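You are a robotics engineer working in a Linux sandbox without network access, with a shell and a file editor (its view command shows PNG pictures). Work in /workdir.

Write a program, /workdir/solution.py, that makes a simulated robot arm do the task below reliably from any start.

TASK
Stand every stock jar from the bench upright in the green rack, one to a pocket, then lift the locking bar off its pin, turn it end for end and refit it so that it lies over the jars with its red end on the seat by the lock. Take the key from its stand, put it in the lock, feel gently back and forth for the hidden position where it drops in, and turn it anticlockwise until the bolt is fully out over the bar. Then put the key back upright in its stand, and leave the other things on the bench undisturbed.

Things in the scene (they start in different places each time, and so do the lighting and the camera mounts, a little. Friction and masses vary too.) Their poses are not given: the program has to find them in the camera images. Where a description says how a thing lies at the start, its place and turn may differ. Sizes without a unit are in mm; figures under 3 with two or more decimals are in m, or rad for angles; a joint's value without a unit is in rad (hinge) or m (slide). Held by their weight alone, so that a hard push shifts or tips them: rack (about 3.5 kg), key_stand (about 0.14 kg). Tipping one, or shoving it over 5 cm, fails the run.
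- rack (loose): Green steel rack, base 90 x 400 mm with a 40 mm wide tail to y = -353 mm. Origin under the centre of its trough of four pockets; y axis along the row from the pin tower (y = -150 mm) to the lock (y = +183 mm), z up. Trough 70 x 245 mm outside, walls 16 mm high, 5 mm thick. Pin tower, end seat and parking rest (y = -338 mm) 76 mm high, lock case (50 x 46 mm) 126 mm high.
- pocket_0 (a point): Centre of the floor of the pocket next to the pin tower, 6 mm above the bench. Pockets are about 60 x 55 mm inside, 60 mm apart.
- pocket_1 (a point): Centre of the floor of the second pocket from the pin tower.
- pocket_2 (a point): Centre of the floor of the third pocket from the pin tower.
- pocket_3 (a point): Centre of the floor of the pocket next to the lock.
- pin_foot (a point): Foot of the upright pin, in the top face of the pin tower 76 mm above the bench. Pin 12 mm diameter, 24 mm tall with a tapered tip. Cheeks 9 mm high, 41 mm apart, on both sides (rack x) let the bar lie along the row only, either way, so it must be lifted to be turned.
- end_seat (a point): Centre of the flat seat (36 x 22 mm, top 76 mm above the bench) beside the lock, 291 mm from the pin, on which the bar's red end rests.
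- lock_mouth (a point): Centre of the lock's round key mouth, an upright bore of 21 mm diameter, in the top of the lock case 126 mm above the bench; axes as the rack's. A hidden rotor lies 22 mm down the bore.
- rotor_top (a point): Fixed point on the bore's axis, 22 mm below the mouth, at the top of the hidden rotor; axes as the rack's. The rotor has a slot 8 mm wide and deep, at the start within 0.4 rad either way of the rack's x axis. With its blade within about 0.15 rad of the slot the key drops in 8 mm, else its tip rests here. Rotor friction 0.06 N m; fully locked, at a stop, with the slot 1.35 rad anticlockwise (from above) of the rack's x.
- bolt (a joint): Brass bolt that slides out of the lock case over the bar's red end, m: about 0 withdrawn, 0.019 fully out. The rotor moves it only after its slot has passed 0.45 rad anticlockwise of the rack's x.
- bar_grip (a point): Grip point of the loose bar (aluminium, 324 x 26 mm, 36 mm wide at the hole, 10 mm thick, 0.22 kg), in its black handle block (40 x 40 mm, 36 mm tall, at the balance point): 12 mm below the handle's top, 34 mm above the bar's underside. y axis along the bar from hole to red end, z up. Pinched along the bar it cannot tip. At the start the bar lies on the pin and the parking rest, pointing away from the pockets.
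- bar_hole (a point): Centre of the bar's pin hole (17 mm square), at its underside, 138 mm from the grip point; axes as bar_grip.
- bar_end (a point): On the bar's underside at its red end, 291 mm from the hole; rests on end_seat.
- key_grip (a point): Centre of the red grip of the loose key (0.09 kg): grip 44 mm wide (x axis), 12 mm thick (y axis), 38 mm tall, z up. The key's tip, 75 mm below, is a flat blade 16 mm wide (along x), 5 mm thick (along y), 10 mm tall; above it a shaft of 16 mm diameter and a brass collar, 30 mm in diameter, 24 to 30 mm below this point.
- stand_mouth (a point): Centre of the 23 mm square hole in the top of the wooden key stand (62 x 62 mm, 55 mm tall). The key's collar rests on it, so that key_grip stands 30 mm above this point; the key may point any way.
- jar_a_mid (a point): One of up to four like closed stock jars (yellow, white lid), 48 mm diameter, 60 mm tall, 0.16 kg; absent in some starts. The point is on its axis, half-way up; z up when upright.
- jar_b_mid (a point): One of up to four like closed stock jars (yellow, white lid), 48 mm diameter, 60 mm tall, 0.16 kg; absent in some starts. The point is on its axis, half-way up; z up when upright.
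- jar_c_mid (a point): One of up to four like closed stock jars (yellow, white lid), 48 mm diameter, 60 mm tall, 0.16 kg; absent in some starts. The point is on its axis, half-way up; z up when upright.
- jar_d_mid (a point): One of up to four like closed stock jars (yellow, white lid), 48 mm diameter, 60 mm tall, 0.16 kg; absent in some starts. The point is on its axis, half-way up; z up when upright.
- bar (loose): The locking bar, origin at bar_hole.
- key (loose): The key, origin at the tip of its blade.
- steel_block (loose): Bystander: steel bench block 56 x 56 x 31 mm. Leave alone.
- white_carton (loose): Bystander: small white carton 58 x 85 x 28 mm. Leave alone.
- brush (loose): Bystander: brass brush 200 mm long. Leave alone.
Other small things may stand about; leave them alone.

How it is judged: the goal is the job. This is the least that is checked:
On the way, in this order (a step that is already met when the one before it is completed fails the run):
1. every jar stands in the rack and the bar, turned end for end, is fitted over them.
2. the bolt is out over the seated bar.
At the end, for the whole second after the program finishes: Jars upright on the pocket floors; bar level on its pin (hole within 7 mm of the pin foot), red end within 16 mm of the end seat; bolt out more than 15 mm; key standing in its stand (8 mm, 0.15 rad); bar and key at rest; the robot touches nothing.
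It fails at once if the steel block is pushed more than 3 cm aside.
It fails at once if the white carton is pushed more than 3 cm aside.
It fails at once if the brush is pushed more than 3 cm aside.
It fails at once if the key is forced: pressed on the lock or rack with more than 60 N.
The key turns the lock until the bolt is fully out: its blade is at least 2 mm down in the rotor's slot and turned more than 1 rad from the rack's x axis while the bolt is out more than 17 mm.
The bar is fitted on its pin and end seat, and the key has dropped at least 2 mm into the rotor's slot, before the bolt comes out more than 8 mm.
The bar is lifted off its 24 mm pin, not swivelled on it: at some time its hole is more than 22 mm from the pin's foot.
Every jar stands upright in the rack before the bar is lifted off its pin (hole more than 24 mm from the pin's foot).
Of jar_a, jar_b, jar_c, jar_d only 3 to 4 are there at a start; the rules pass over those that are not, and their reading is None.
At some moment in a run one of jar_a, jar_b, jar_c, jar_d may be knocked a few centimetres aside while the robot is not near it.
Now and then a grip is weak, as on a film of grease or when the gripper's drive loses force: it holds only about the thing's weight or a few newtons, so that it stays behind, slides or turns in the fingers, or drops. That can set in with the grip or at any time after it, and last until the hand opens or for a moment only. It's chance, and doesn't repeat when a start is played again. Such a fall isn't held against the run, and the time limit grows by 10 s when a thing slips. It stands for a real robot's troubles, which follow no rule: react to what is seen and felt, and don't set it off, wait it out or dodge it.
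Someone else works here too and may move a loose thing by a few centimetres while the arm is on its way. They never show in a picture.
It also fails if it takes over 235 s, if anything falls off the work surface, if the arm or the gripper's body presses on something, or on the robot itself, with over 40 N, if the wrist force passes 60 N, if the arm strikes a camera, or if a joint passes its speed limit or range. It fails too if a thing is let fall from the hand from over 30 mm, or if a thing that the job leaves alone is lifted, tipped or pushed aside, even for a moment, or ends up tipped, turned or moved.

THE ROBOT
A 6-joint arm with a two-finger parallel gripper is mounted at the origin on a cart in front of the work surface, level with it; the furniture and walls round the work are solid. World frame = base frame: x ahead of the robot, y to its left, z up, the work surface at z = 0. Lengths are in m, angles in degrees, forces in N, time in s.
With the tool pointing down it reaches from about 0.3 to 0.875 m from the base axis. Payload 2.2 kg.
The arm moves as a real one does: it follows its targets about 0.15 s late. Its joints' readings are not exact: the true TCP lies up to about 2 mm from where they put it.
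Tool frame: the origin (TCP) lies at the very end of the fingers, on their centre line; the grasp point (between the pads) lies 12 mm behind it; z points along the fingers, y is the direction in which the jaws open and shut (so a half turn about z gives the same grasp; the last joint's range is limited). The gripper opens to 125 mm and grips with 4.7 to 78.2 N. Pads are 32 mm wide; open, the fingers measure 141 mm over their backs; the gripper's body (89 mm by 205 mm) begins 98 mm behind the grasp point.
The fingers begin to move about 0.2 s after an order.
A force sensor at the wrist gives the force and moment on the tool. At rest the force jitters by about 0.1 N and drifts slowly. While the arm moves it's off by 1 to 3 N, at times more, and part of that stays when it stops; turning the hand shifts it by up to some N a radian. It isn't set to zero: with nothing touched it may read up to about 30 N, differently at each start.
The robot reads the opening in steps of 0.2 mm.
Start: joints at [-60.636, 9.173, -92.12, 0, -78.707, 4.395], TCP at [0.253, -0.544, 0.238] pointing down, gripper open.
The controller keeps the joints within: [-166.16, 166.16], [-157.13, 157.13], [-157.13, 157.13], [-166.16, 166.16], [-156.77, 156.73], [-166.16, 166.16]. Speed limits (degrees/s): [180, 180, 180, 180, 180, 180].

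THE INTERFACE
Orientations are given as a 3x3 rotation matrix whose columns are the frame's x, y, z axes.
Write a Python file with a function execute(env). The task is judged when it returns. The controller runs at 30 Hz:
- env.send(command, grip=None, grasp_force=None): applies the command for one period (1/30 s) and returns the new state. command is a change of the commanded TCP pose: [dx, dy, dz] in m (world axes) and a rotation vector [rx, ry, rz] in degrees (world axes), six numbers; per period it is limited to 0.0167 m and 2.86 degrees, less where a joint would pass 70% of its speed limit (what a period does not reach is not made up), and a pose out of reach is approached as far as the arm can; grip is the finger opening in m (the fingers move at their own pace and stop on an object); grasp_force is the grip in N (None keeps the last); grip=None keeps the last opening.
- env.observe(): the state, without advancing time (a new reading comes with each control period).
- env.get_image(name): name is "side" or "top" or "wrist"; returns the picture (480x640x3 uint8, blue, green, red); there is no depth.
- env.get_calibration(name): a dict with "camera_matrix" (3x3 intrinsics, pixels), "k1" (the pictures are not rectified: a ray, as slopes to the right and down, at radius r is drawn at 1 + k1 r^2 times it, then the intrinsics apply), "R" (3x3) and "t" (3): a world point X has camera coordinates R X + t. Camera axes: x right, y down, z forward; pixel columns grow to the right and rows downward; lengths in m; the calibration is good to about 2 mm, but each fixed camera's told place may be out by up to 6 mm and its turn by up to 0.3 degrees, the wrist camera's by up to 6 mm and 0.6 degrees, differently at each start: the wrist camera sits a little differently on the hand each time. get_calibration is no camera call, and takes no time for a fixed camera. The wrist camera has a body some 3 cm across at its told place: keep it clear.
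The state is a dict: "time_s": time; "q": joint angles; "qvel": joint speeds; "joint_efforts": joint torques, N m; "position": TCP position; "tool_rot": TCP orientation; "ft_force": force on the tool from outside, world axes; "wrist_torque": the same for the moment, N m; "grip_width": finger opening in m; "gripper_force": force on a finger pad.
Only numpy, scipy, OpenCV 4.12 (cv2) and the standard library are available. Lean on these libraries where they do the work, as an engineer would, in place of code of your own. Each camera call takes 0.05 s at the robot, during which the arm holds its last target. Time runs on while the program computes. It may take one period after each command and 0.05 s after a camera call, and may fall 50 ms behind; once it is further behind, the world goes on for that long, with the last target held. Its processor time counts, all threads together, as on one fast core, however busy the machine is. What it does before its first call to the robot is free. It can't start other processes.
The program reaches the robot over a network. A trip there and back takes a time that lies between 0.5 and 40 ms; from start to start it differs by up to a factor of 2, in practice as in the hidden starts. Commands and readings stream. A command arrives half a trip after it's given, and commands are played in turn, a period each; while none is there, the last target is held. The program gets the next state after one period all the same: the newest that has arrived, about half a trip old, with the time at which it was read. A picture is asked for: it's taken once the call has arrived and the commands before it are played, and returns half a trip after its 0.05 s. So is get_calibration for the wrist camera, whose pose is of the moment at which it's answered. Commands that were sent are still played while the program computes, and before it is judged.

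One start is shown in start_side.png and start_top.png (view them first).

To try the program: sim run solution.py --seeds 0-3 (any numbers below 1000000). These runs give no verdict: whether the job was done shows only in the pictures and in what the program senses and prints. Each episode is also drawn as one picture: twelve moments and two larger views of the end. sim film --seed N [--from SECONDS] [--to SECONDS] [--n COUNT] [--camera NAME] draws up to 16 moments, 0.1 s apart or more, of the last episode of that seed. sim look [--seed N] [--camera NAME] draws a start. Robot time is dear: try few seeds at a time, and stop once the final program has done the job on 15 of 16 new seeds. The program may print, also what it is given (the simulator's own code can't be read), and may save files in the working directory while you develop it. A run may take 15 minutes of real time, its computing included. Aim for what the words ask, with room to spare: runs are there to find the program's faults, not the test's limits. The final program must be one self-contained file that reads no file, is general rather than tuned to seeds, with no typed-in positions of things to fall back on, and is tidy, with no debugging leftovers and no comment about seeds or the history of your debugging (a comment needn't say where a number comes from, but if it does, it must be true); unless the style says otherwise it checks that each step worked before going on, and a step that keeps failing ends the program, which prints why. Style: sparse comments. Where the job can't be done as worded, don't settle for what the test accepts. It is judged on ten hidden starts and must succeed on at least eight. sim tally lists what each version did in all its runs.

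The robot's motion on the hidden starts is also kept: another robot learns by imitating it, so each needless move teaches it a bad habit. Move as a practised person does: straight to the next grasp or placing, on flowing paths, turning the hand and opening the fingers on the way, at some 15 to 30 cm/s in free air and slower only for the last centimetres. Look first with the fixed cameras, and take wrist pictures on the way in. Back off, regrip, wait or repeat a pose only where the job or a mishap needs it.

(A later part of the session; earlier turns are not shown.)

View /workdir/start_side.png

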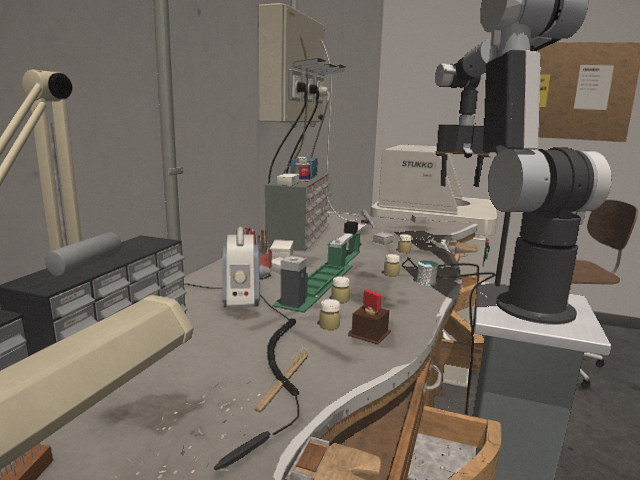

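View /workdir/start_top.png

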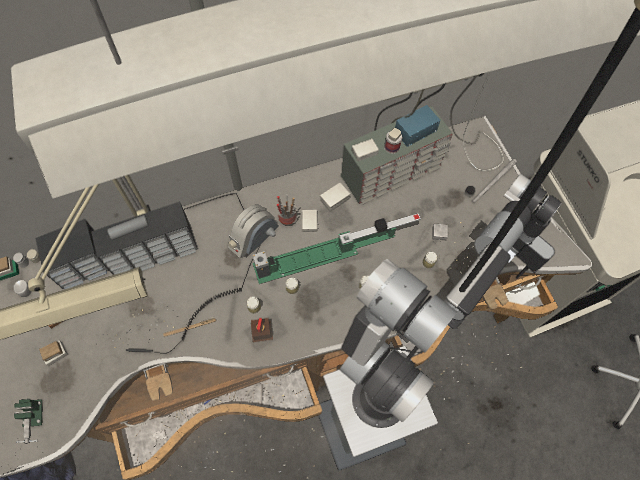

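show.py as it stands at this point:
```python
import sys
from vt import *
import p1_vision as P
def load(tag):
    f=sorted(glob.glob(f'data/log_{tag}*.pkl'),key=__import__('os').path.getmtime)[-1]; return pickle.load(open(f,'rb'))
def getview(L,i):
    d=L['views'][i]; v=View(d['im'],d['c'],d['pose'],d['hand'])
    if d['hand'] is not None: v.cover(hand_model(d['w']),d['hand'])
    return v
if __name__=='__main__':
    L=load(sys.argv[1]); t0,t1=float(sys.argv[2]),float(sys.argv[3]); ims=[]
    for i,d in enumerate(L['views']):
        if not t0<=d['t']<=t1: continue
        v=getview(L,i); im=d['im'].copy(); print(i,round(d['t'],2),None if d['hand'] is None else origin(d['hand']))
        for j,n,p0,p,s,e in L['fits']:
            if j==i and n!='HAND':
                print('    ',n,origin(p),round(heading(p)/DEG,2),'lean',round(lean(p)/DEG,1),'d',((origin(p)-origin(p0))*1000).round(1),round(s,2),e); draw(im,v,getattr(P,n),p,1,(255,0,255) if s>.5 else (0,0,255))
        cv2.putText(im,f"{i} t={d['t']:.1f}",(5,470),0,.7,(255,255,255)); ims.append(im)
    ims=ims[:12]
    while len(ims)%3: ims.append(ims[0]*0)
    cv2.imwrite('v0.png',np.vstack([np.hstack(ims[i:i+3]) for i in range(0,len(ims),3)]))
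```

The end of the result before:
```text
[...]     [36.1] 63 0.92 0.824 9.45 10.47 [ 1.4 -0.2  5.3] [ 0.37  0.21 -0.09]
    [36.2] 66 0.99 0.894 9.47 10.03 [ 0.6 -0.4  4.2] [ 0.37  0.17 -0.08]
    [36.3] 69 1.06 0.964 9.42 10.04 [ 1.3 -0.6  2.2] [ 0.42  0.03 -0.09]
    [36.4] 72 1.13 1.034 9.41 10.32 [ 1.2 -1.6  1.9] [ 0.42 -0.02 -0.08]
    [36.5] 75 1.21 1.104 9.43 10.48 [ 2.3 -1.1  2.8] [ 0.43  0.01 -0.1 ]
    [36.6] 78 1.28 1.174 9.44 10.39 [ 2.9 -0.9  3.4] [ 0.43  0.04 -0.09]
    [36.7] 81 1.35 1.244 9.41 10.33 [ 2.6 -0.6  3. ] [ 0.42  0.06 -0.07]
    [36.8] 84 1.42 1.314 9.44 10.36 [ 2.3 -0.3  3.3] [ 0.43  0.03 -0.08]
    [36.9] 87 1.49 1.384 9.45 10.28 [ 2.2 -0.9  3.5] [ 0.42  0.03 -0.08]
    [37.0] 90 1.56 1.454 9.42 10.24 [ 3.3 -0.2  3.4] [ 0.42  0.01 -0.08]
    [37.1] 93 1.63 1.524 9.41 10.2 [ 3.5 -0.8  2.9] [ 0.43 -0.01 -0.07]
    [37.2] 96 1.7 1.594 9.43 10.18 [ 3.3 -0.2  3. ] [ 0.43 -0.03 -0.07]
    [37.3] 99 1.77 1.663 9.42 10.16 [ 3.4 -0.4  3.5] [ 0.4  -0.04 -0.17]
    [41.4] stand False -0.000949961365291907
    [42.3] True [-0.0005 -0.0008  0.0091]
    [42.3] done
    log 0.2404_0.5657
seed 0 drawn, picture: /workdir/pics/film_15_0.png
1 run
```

```bash
cd /workdir; cat > plot.py <<'E'
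from show import *
L=load(sys.argv[1]); S=L['states']
t=np.array([s[0]['time_s'] for s in S]); p=np.array([s[0]['position'] for s in S]); F=np.array([s[3][0] for s in S]); M=np.array([s[3][1] for s in S])
w=np.array([s[0]['grip_width'] for s in S]); gf=np.array([s[0]['gripper_force'] for s in S]); tr=np.array([s[2][:3] for s in S]); tg=np.array([s[1] for s in S])
t0,t1=(float(sys.argv[2]),float(sys.argv[3])) if len(sys.argv)>3 else (0,t[-1])
v=np.r_[0,np.linalg.norm(np.diff(p,axis=0),axis=1)/np.diff(t)]
rows=[('z',p[:,2:]*1000),('speed',v[:,None]*100),('xy',p[:,:2]*1000),('yaw',tg[:,3:]/DEG),('F',F),('M',M),('w,gf',np.c_[w*1000,gf]),('trim',tr*1000)]
W=1900;h=170; im=np.full((h*len(rows),W,3),255,np.uint8); m=(t>=t0)&(t<=t1)
for k,(n,a) in enumerate(rows):
    a=a[m]; lo,hi=a.min(),a.max()+1e-6; X=(t[m]-t0)/(t1-t0)*(W-10)
    for s in range(int(t0)+1,int(t1)+1):
        x=int((s-t0)/(t1-t0)*(W-10)); cv2.line(im,(x,k*h),(x,k*h+h),(235,)*3)
        if k==0 and (t1-t0<30 or s%2==0): cv2.putText(im,str(s),(x,h-2),0,.4,(0,0,0))
    cv2.line(im,(0,k*h),(W,k*h),(0,0,0))
    for j in range(a.shape[1]): cv2.polylines(im,[np.int32(np.c_[X,k*h+h-8-(a[:,j]-lo)/(hi-lo)*(h-20)])],False,[(0,0,220),(0,150,0),(220,0,0)][j],1,cv2.LINE_AA)
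    cv2.putText(im,f'{n} {lo:.1f}..{hi:.1f}',(3,k*h+14),0,.5,(0,0,0))
cv2.imwrite('v1.png',im)
E
python3 plot.py 0.2404; python3 show.py 0.2404 17.5 99
```

View /workdir/pics/film_15_0.png

View /workdir/v1.png

View /workdir/v0.png

```text
20 18.94 [ 0.5757 -0.147   0.1432]
     RACK [0.589  0.0781 0.    ] -2.83 lean 0.0 d [ 0.7 -0.4  0. ] 1.0 75
     BAR [ 0.5812 -0.0731  0.076 ] 177.2 lean 0.0 d [-0.3 -1.3  0. ] 0.7 170
21 19.39 [ 0.574  -0.2055  0.1429]
     RACK [0.5889 0.0782 0.    ] -2.79 lean 0.0 d [-0.1  0.1  0. ] 1.0 54
     BAR [ 0.5813 -0.0728  0.076 ] 177.22 lean 0.0 d [0.1 0.2 0. ] 1.0 188
22 24.09 [0.5738 0.0529 0.1566]
     BAR [ 0.5456 -0.0826  0.1433] -11.75 lean 0.7 d [-0.  -0.2  2.5] 0.84 120
     RACK [0.588  0.0764 0.    ] -2.79 lean 0.0 d [-0.8 -1.8  0. ] 0.97 91
23 24.54 [0.5862 0.0649 0.156 ]
     BAR [ 0.5782 -0.0731  0.1409] -3.35 lean 0.1 d [ 0.   0.1 -0.5] 0.89 124
     RACK [0.588  0.0763 0.    ] -2.79 lean 0.0 d [-0.  -0.1  0. ] 0.98 90
24 27.02 [0.5872 0.0644 0.1209]
     BAR [ 0.5811 -0.0738  0.0779] -2.75 lean 0.1 d [0.3 0.2 0. ] 0.66 141
25 28.48 [0.6101 0.2903 0.1483]
     KEY [0.6144 0.3606 0.01  ] 36.98 lean 0.0 d [-3.1  3.1 -0. ] 1.0 60
     STAND [0.6143 0.3607 0.    ] 16.52 lean 0.0 d [-0.   0.1  0. ] 0.79 53
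26 28.93 [0.6127 0.3546 0.1259]
     KEY [0.6142 0.3609 0.01  ] 36.98 lean 0.0 d [-0.2  0.2  0. ] 1.0 60
     STAND [0.614  0.3606 0.    ] 16.18 lean 0.0 d [-0.1 -0.2  0. ] 1.0 50
27 31.24 [0.6031 0.2966 0.2056]
     KEY [0.6039 0.2968 0.1435] 0.13 lean 0.8 d [ 0.9  0.  -0.4] 1.0 17
     RACK [0.5871 0.077  0.    ] -2.72 lean 0.0 d [-0.9  0.8  0. ] 0.85 143
28 31.7 [0.5979 0.2646 0.206 ]
     KEY [0.5985 0.2647 0.1433] -17.6 lean 0.8 d [ 0.1 -0.  -0.6] 1.0 17
     RACK [0.5879 0.0771 0.    ] -2.59 lean 0.0 d [0.8 0.1 0. ] 0.79 149
29 38.98 [0.6077 0.3226 0.1974]
     KEY [0.6076 0.3226 0.1347] 56.72 lean 0.1 d [0.  0.1 0. ] 1.0 17
     STAND [0.6139 0.3601 0.    ] 16.19 lean 0.0 d [-0.1 -0.6  0. ] 1.0 49
30 39.42 [0.6117 0.3559 0.1385]
     KEY [0.6117 0.3561 0.0753] 39.04 lean 0.2 d [ 0.4  0.4 -0.4] 1.0 17
     STAND [0.6137 0.3604 0.    ] 16.25 lean 0.0 d [-0.2  0.4  0. ] 1.0 50
31 42.31 [0.6155 0.3609 0.126 ]
     KEY [0.6134 0.3595 0.0091] 36.96 lean 0.1 d [ 0.2 -0.4  0. ] 1.0 60
```

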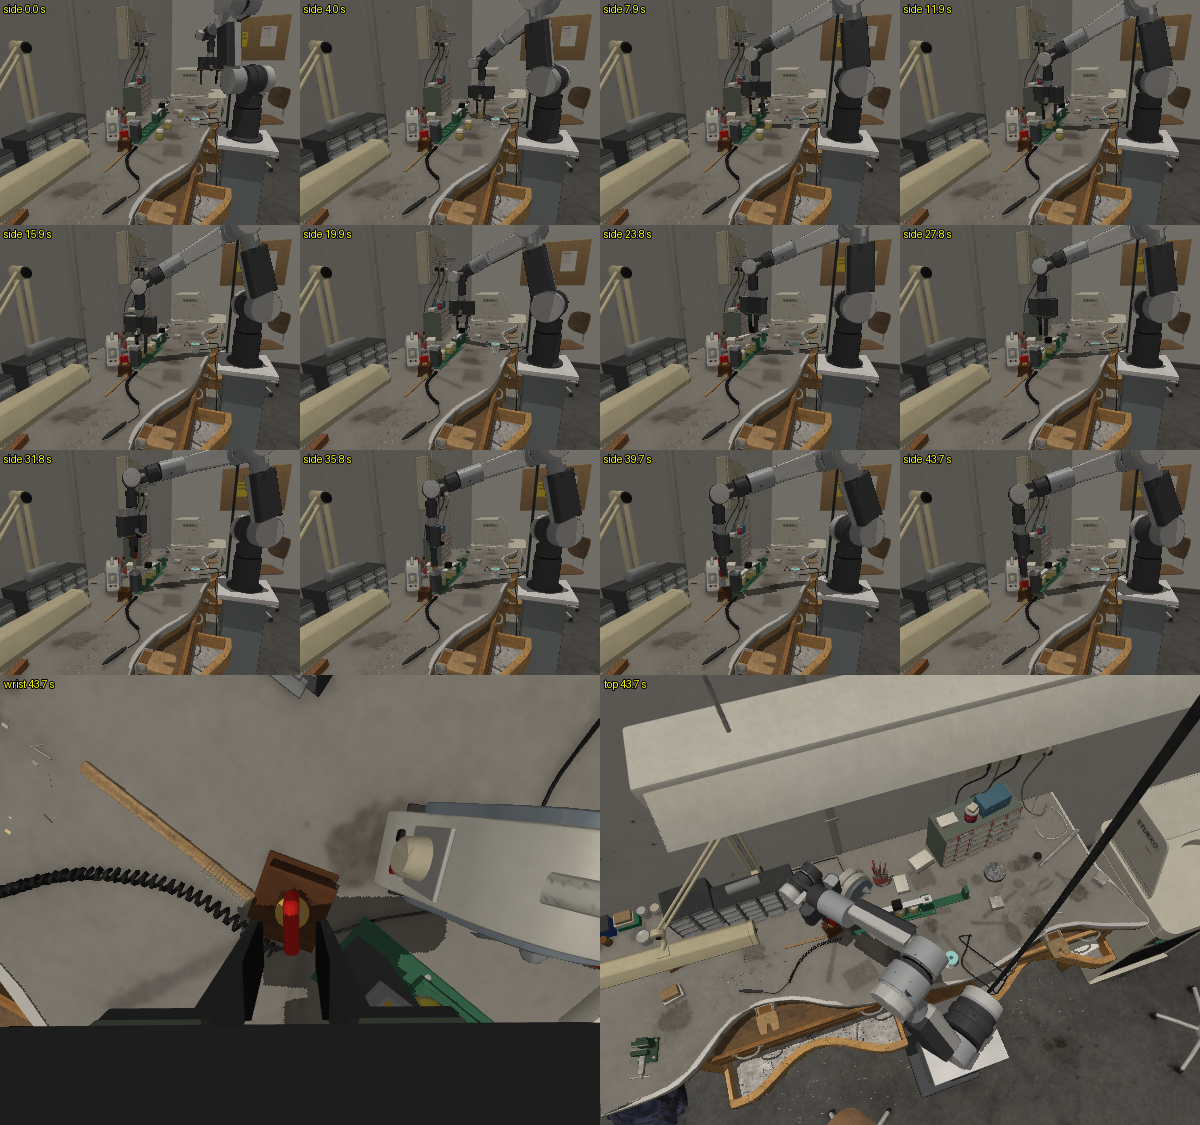

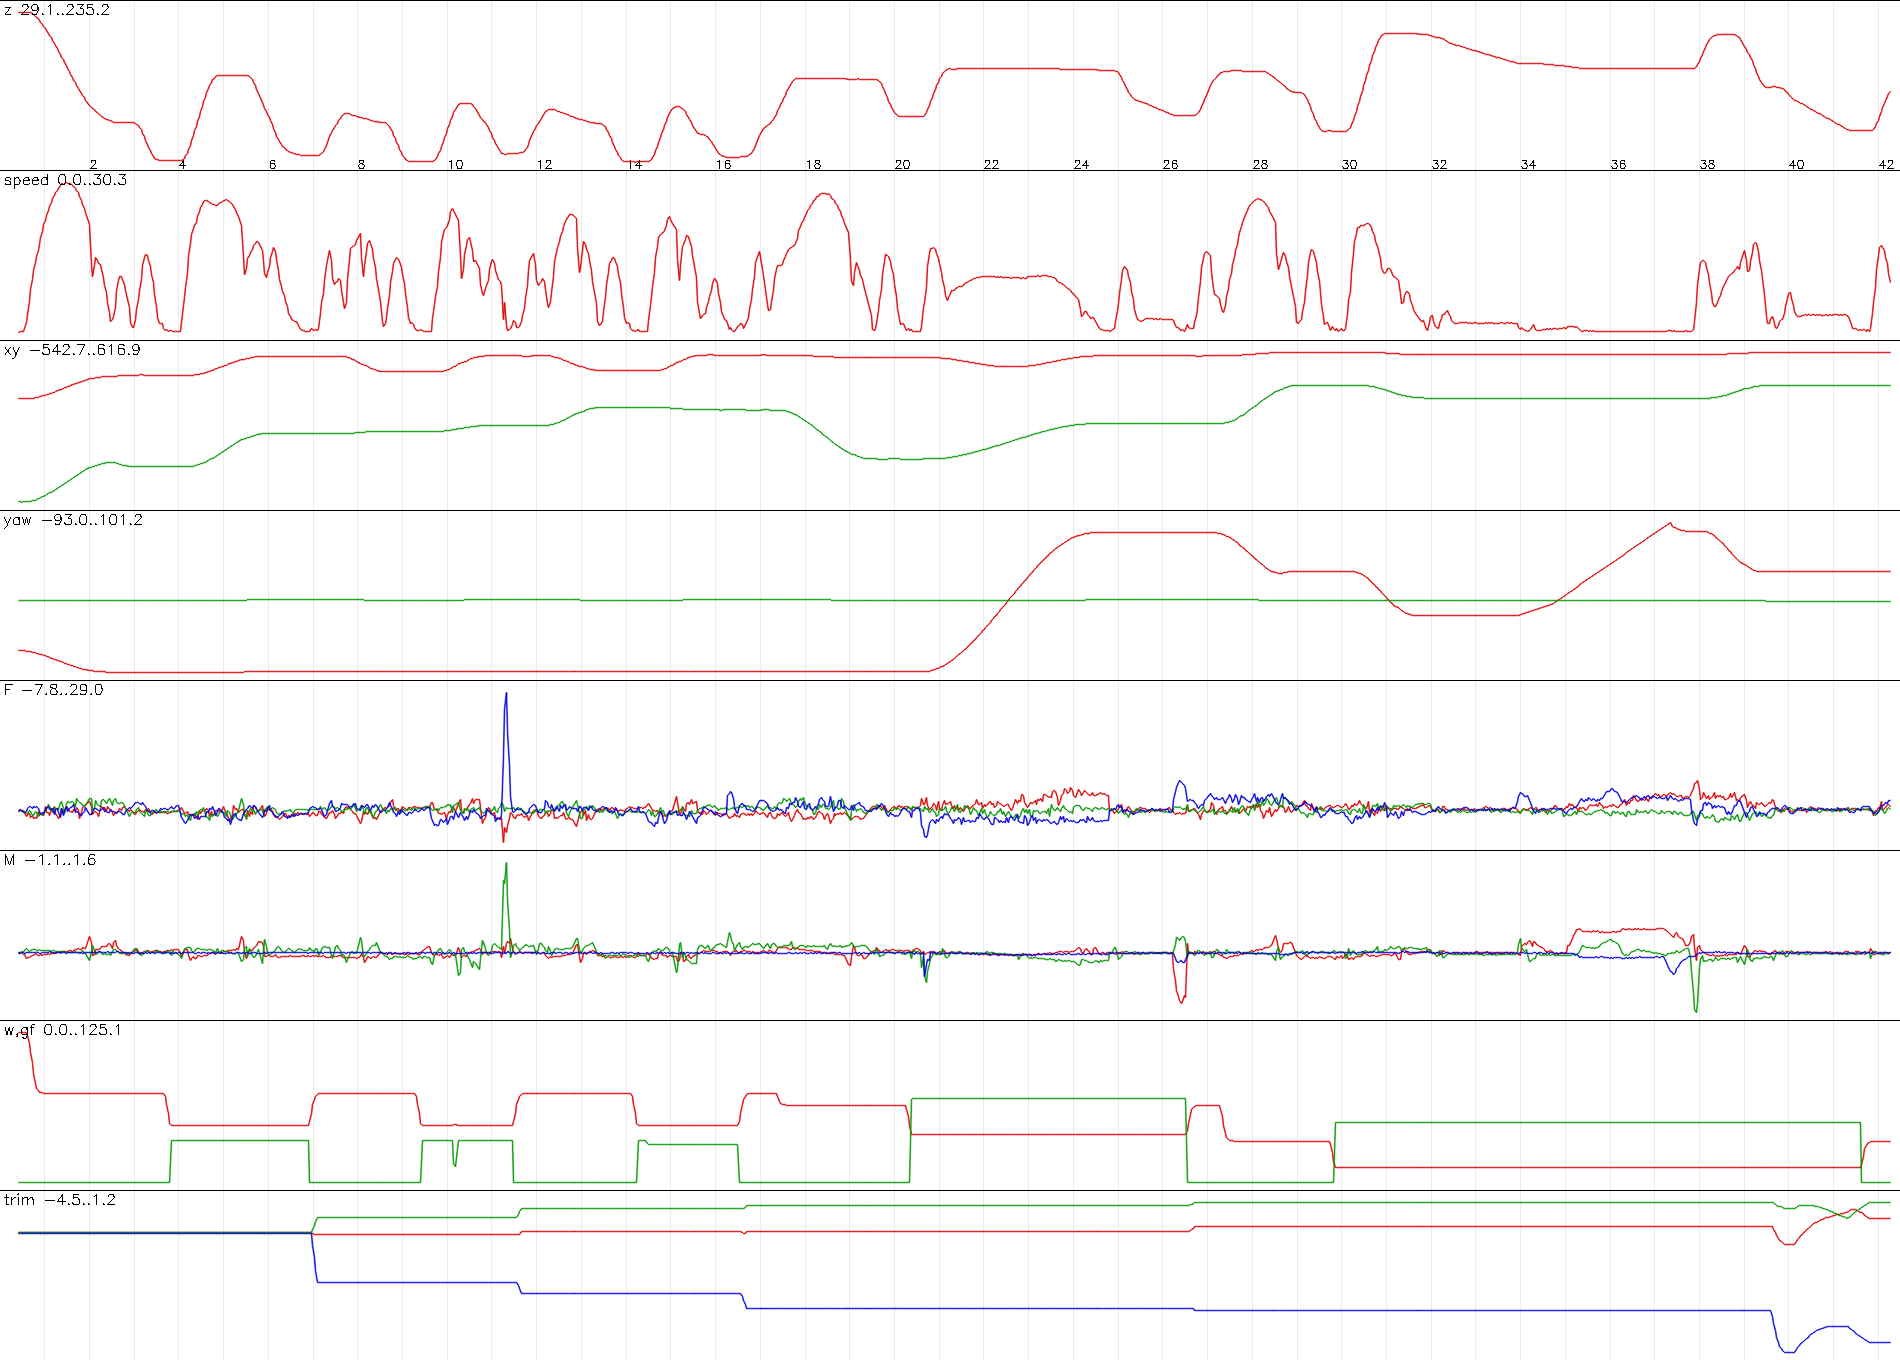

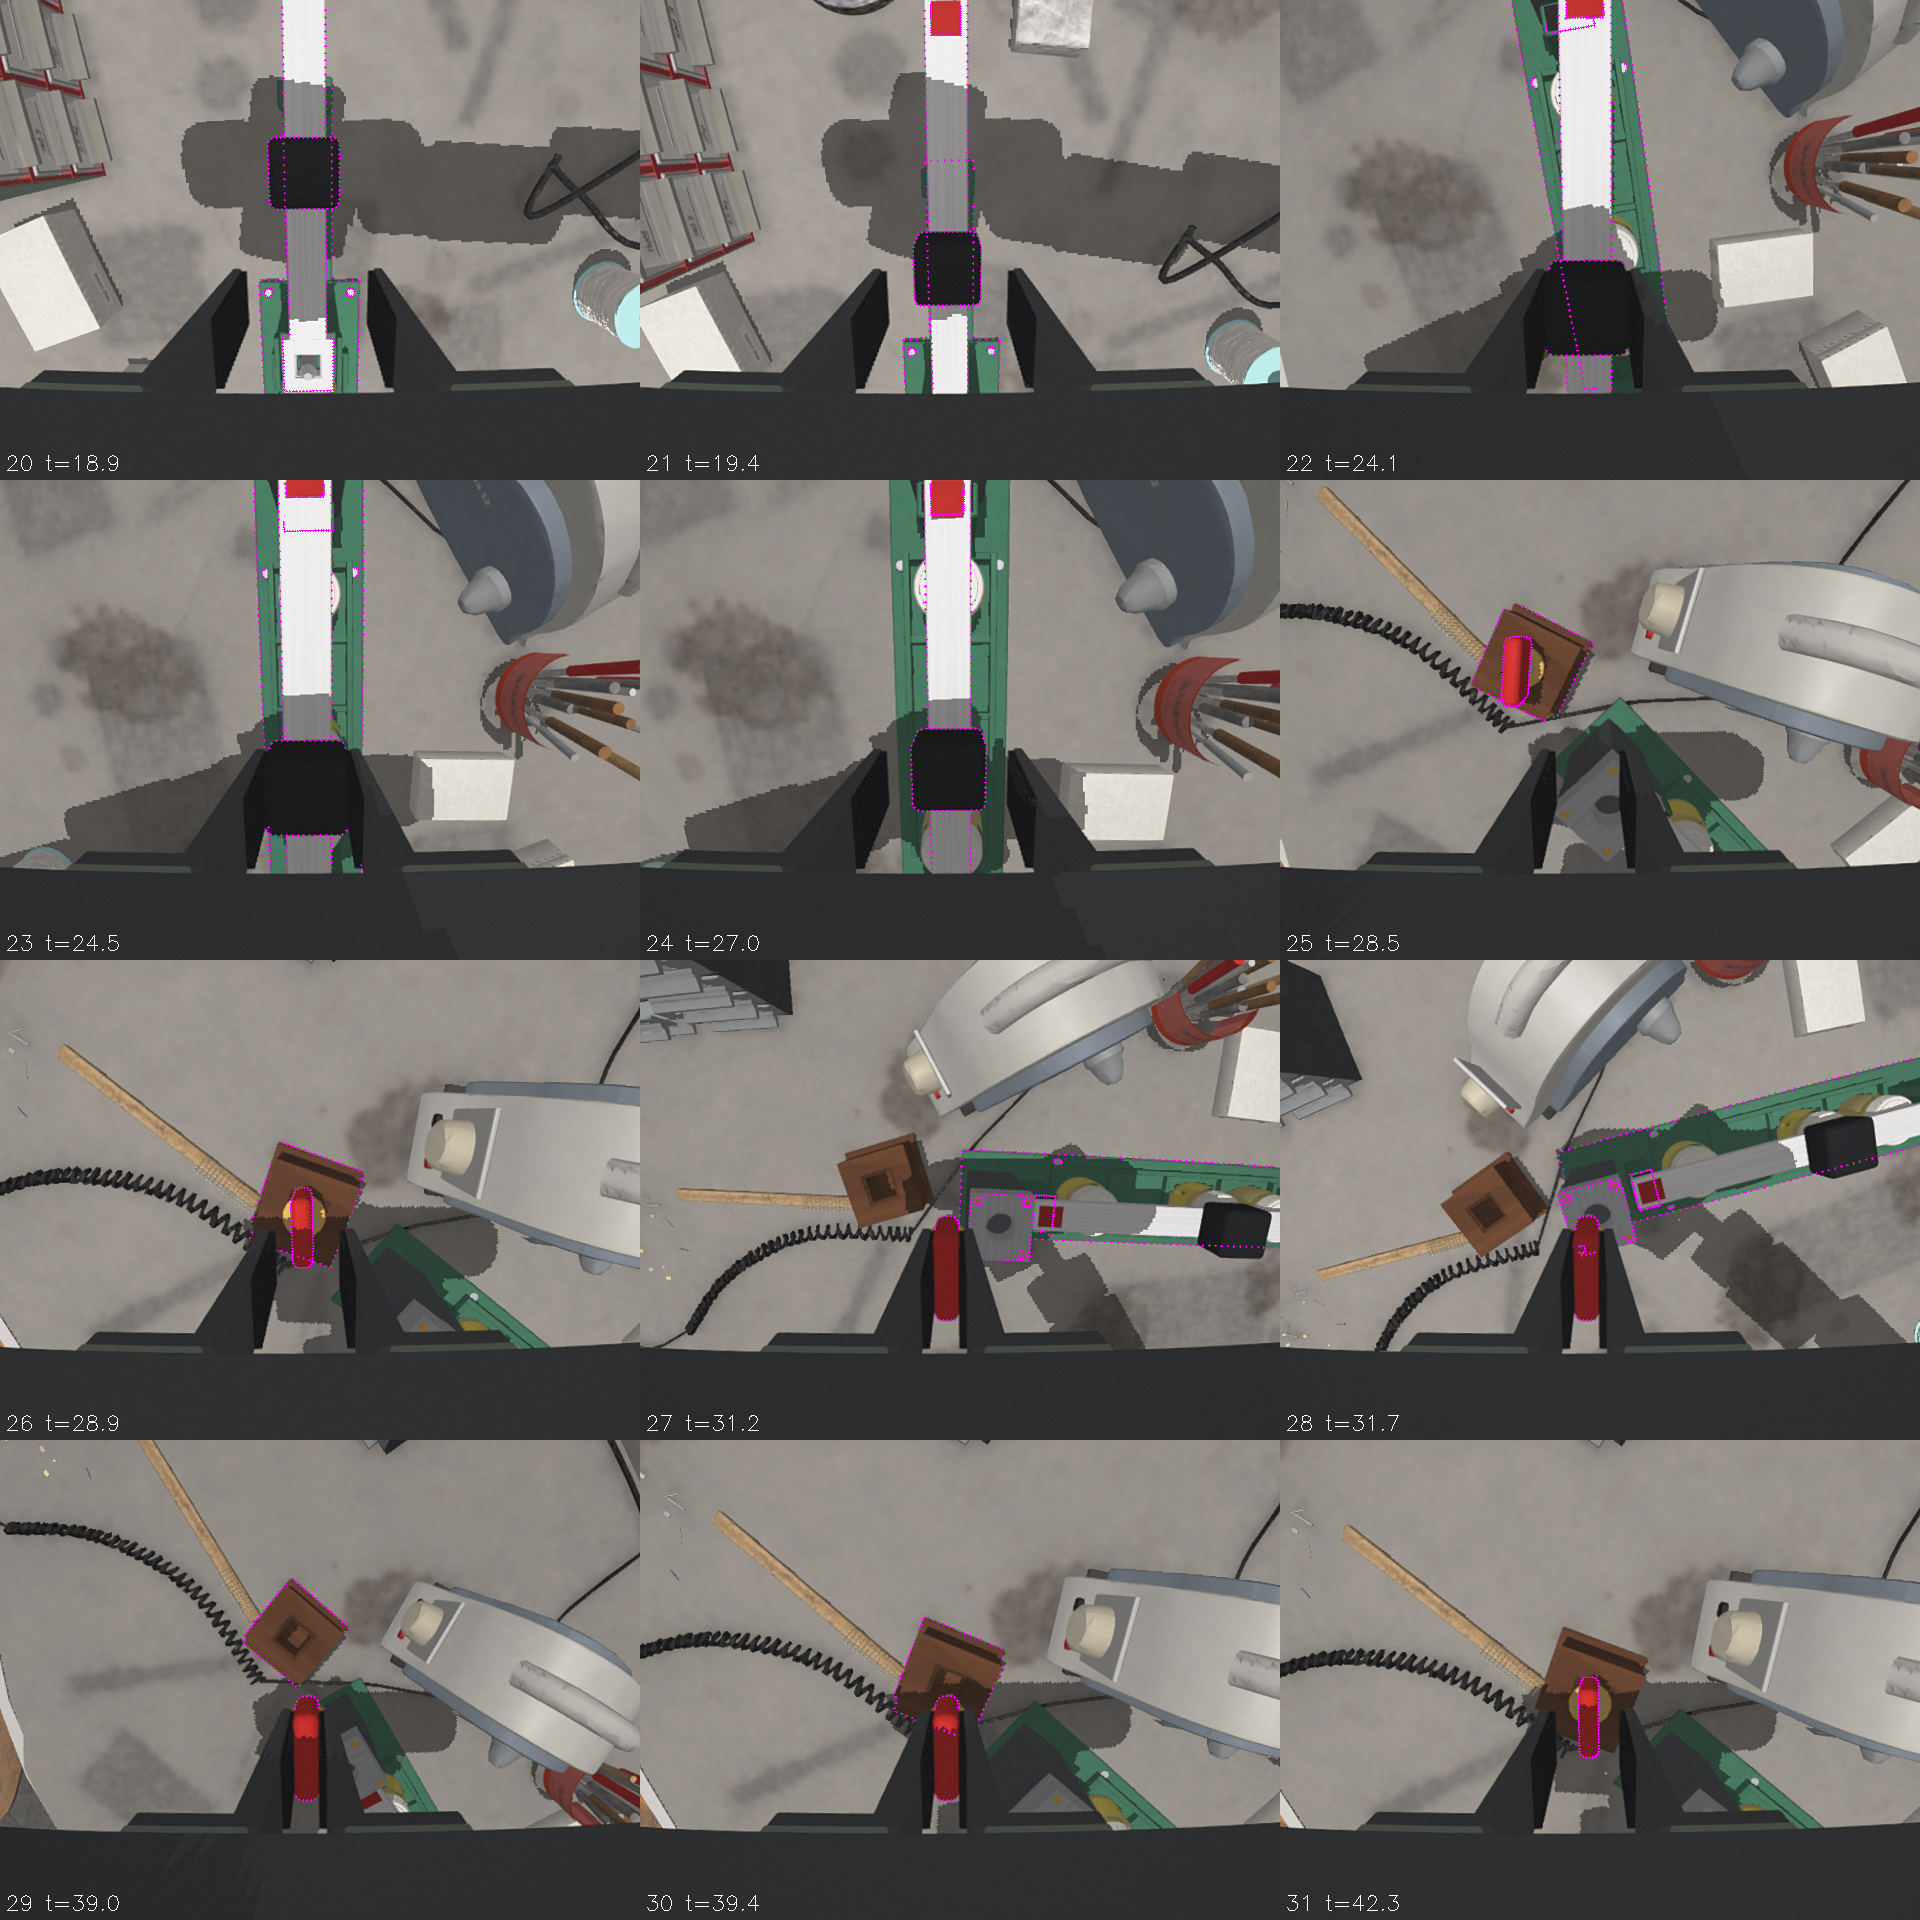

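```bash
cd /workdir; python3 show.py 0.2404 8 12.5; python3 - <<'E'
from show import *
L=load('0.2404')
for s,tg,tr,f,o in L['states']:
    if 9.9<s['time_s']<11.5: print(round(s['time_s'],2),s['position'],tg[:3],f[0].round(1),s['grip_width'],round(s['gripper_force'],1))
E
sim film --seed 0 --from 41.2 --to 42.2 --n 6 --camera top
```

```text
8 8.03 [ 0.5447 -0.0074  0.092 ]
     JAR [0.4674 0.0066 0.03  ] 0.0 lean 0.0 d [ 0.5 -1.   0. ] 0.8 52
9 8.47 [0.4743 0.0048 0.0846]
     JAR [0.4675 0.006  0.03  ] 0.0 lean 0.0 d [ 0.1 -0.6  0. ] 0.63 59
10 10.22 [0.5085 0.018  0.1008]
     JAR [0.5083 0.0166 0.1093] -0.11 lean 1.3 d [-0.2 -1.8  8.2] 0.56 40
     RACK [0.5885 0.0777 0.    ] -2.66 lean 0.0 d [-0.1  0.1  0. ] 0.91 72
11 10.68 [0.5779 0.0434 0.102 ]
     JAR [0.5776 0.0408 0.1116] -0.07 lean 0.7 d [-0.1 -1.4  1.1] 0.61 46
     RACK [0.5883 0.0777 0.    ] -2.78 lean 0.0 d [-0.2  0.   0. ] 0.93 93
12 11.9 [0.5852 0.0495 0.0582]
     JAR [0.5881 0.0497 0.036 ] -2.78 lean 0.0 d [1.3 1.9 0. ] 0.78 79
9.91 [0.4693 0.0057 0.0567] [0.4848 0.0119 0.0793] [-0.6  0.7 -3. ] 0.047477 35.0
9.94 [0.4725 0.0065 0.0627] [0.49   0.0137 0.0849] [-0.5  0.9 -2.7] 0.047477 35.0
9.97 [0.4761 0.0076 0.0687] [0.4957 0.0157 0.0903] [-2.   1.  -2.1] 0.047477 35.0
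10.01 [0.4801 0.0089 0.0745] [0.5018 0.0178 0.0951] [-1.1  1.5 -3.5] 0.047477 35.0
10.04 [0.4846 0.0103 0.0805] [0.5082 0.02   0.0993] [-0.4  1.  -2.4] 0.047477 35.0
10.07 [0.4899 0.012  0.0863] [0.5148 0.0223 0.1028] [-0.5  1.4 -1.6] 0.047477 35.0
10.11 [0.4959 0.0139 0.0917] [0.5216 0.0246 0.1054] [ 0.9 -0.5 -1.6] 0.047477 35.0
10.14 [0.5022 0.0159 0.0966] [0.5284 0.027  0.1071] [ 0.7  1.2 -2.3] 0.047674 15.6
10.18 [0.5085 0.018  0.1008] [0.5352 0.0293 0.1077] [-0.3  1.5 -0.3] 0.047674 12.7
10.26 [0.525  0.0234 0.1077] [0.5419 0.0316 0.1077] [ 1.7  1.9 -1.7] 0.047477 35.0
10.29 [0.5298 0.0249 0.109 ] [0.5485 0.0339 0.1077] [ 2.7 -0.1 -0.7] 0.047477 35.0
10.32 [0.533  0.0264 0.1097] [0.5548 0.0361 0.1077] [-0.  -0.4 -1. ] 0.047477 35.0
10.36 [0.5368 0.028  0.1098] [0.5608 0.0383 0.1077] [-0.8 -0.7 -1.9] 0.047477 35.0
10.39 [0.5417 0.0298 0.1098] [0.5664 0.0404 0.1074] [-0.   0.4 -2.5] 0.047477 35.0
10.43 [0.5472 0.0318 0.1098] [0.5714 0.0424 0.1062] [ 0.4 -0.  -1.6] 0.047477 35.0
10.46 [0.553  0.034  0.1098] [0.576  0.0442 0.104 ] [ 0.8  0.5 -2.4] 0.047477 35.0
10.49 [0.559  0.036  0.1097] [0.5798 0.0458 0.1011] [ 1.5 -0.6 -1.1] 0.047477 35.0
10.53 [0.5648 0.038  0.109 ] [0.583  0.0471 0.0977] [1.7 0.1 0. ] 0.047477 35.0
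10.56 [0.5698 0.0398 0.1077] [0.5853 0.0481 0.0938] [ 2.8  0.4 -0.5] 0.047477 35.0
10.59 [0.5738 0.0415 0.1057] [0.5868 0.0487 0.0896] [1.5 0.7 0.1] 0.047477 35.0
10.62 [0.5772 0.0431 0.1029] [0.5873 0.0489 0.0853] [ 2.5 -0.  -0.6] 0.047477 35.0
10.72 [0.5829 0.0461 0.0929] [0.5873 0.0489 0.0811] [ 2.5  0.7 -1.3] 0.047477 35.0
10.75 [0.5829 0.0465 0.0898] [0.5873 0.0489 0.0771] [ 0.5 -0.1 -2.1] 0.047477 35.0
10.78 [0.5831 0.0467 0.0872] [0.5873 0.049  0.0729] [-3.2 -0.6 -1.6] 0.047477 35.0
10.82 [0.5843 0.0471 0.0851] [0.5873 0.0492 0.0684] [-2.6 -0.8 -1.2] 0.047477 35.0
10.85 [0.5862 0.0475 0.0828] [0.5872 0.0496 0.0637] [-1.8 -0.4 -1.3] 0.047477 35.0
10.88 [0.5879 0.0478 0.0803] [0.5872 0.0499 0.0593] [-0.5 -0.   0.4] 0.047477 35.0
10.92 [0.589  0.0481 0.077 ] [0.5872 0.0501 0.0555] [ 0.6 -0.4  0. ] 0.047477 35.0
10.95 [0.589  0.0484 0.0728] [0.5872 0.0503 0.0519] [ 0.5 -0.5 -0.4] 0.047477 35.0
10.98 [0.5883 0.0487 0.0681] [0.5872 0.0503 0.0483] [-0.7 -0.  -1.1] 0.047477 35.0
11.02 [0.5873 0.049  0.0634] [0.5872 0.0503 0.0447] [-1.1 -0.1 -1.2] 0.047477 35.0
11.05 [0.5864 0.0492 0.0588] [0.5872 0.0503 0.0411] [-0.5  0.8 -1.6] 0.047477 35.0
11.08 [0.5861 0.0493 0.0547] [0.5872 0.0503 0.0378] [-1.8 -0.2 -2.7] 0.047477 35.0
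11.12 [0.5862 0.0493 0.0509] [0.5872 0.0503 0.0348] [-2.2 -0.5 -1.9] 0.047477 35.0
11.15 [0.5864 0.0494 0.0474] [0.5872 0.0503 0.0323] [-2.   0.5 -2. ] 0.047477 35.0
11.18 [0.5865 0.0495 0.044 ] [0.5872 0.0503 0.0305] [-1.9  0.9 -2.3] 0.047477 35.0
11.22 [0.5865 0.0495 0.0408] [0.5872 0.0503 0.0295] [-2.1  1.9 -0.9] 0.047477 35.0
11.25 [0.5869 0.0491 0.0402] [0.5872 0.0503 0.0287] [-7.8  1.1 13.2] 0.047477 35.0
11.28 [0.5889 0.049  0.0401] [0.5872 0.0503 0.0402] [-4.2 -0.4 24.8] 0.047477 35.0
11.32 [0.5893 0.049  0.0401] [0.5872 0.0503 0.0402] [-5.5  0.6 29. ] 0.047477 35.0
11.35 [0.5892 0.049  0.0401] [0.5872 0.0503 0.0402] [-3.8  0.5 19.3] 0.047477 35.0
11.38 [0.5892 0.0491 0.0402] [0.5872 0.0503 0.0402] [-2.2  0.3 10.9] 0.047477 35.0
11.42 [0.5891 0.0493 0.0404] [0.5872 0.0503 0.0402] [-0.7  0.5  3.3] 0.047477 35.0
11.45 [0.5886 0.0493 0.0406] [0.5872 0.0503 0.0402] [-1.1  0.3 -0.3] 0.047477 35.0
11.48 [0.5879 0.0491 0.0407] [0.5872 0.0503 0.0402] [-1.7  0.6 -0.6] 0.050629 0.0
picture: /workdir/pics/part_0_0.png
```

```bash
cd /workdir; python3 - <<'E'
from show import *
L=load('0.2404'); o=[]
for i in (5,6,10,11,15,16):
    d=L['views'][i]; v=getview(L,i); im=big(d['im'],4)
    for j,n,p0,p,s,e in L['fits']:
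        if j==i and n=='JAR': draw(im,v,JAR,p,4); print(i,origin(inverse(v.hand)@p0)*1000,origin(inverse(v.hand)@p)*1000,s,e)
    o.append(im[220*4:390*4,230*4:390*4])
cv2.imwrite('v0.png',np.vstack([np.hstack(o[:3]),np.hstack(o[3:])]))
E
```

View /workdir/v0.png

View /workdir/pics/part_0_0.png

```text
5 [-1.5583  0.      1.6008] [-1.1929  0.0862 -0.5937] 0.6666666666666666 57
6 [-1.1929  0.0862 -0.5937] [-1.1448  0.0064 -0.5569] 0.7333333333333333 63
10 [-0.4318  0.     -0.3251] [ 1.3687  0.1169 -8.4952] 0.56 40
11 [ 1.3687  0.1169 -8.4952] [ 2.7419  0.1875 -9.577 ] 0.6086956521739131 46
15 [-0.0153  0.     -0.7859] [ 0.5089  0.07   -3.2181] 0.6585365853658537 46
16 [ 0.5089  0.07   -3.2181] [ 0.5664  0.073  -3.0667] 0.7857142857142857 62
```

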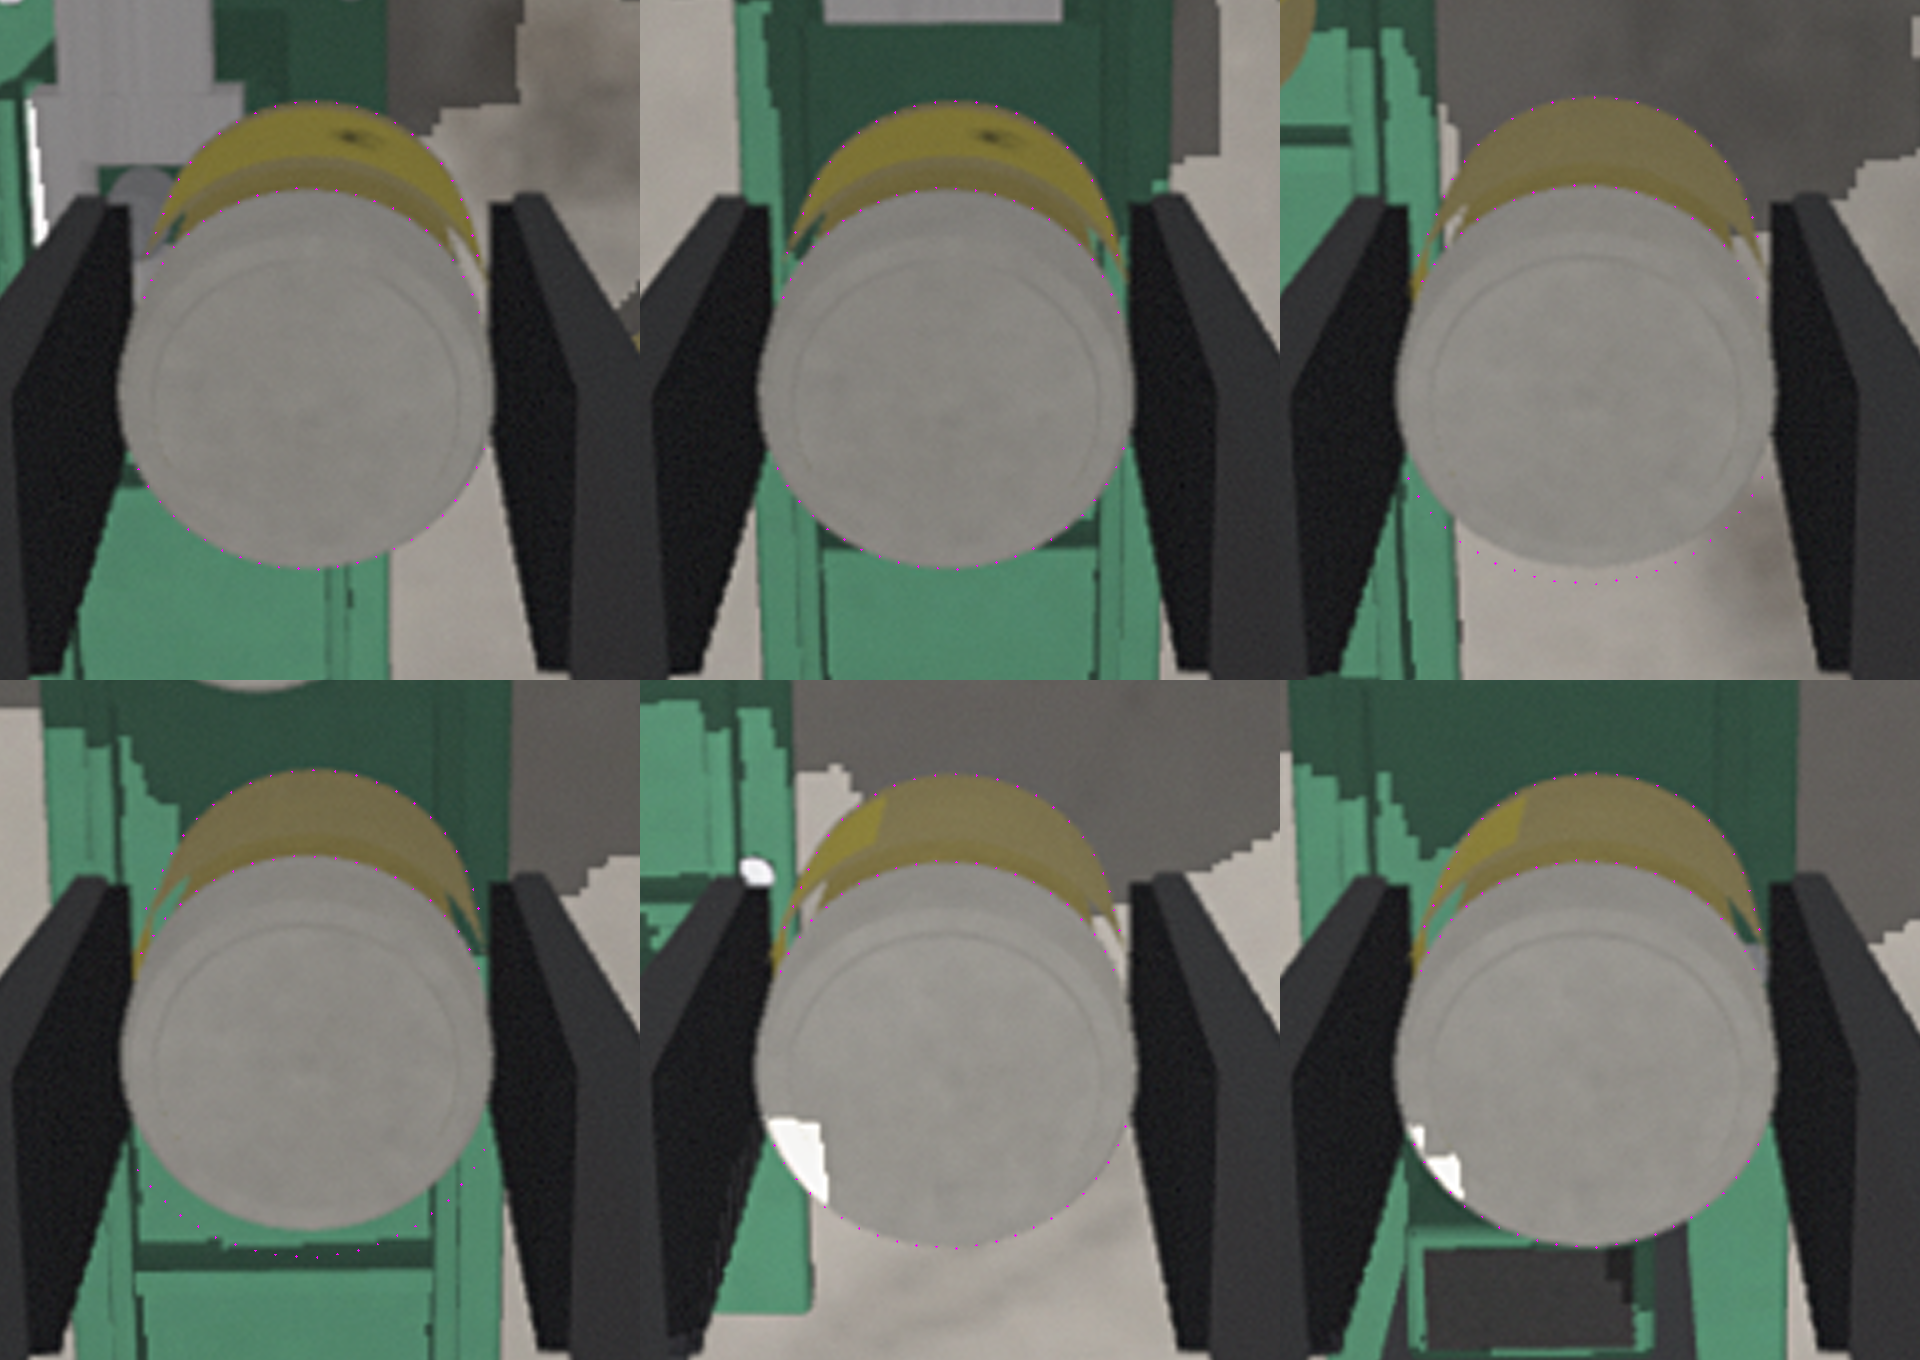

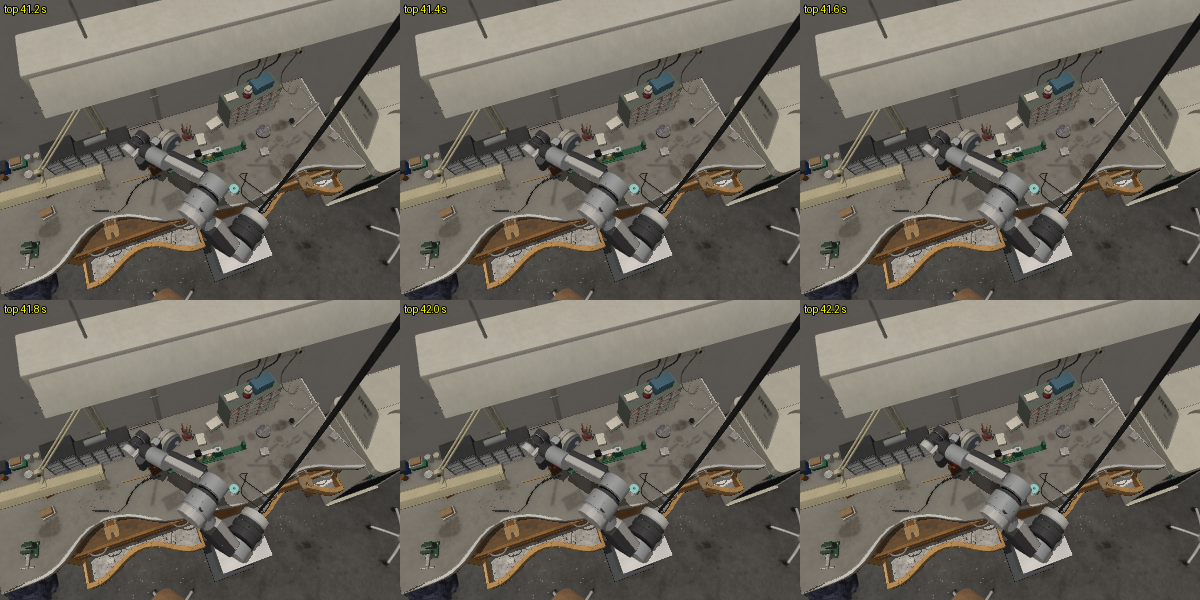

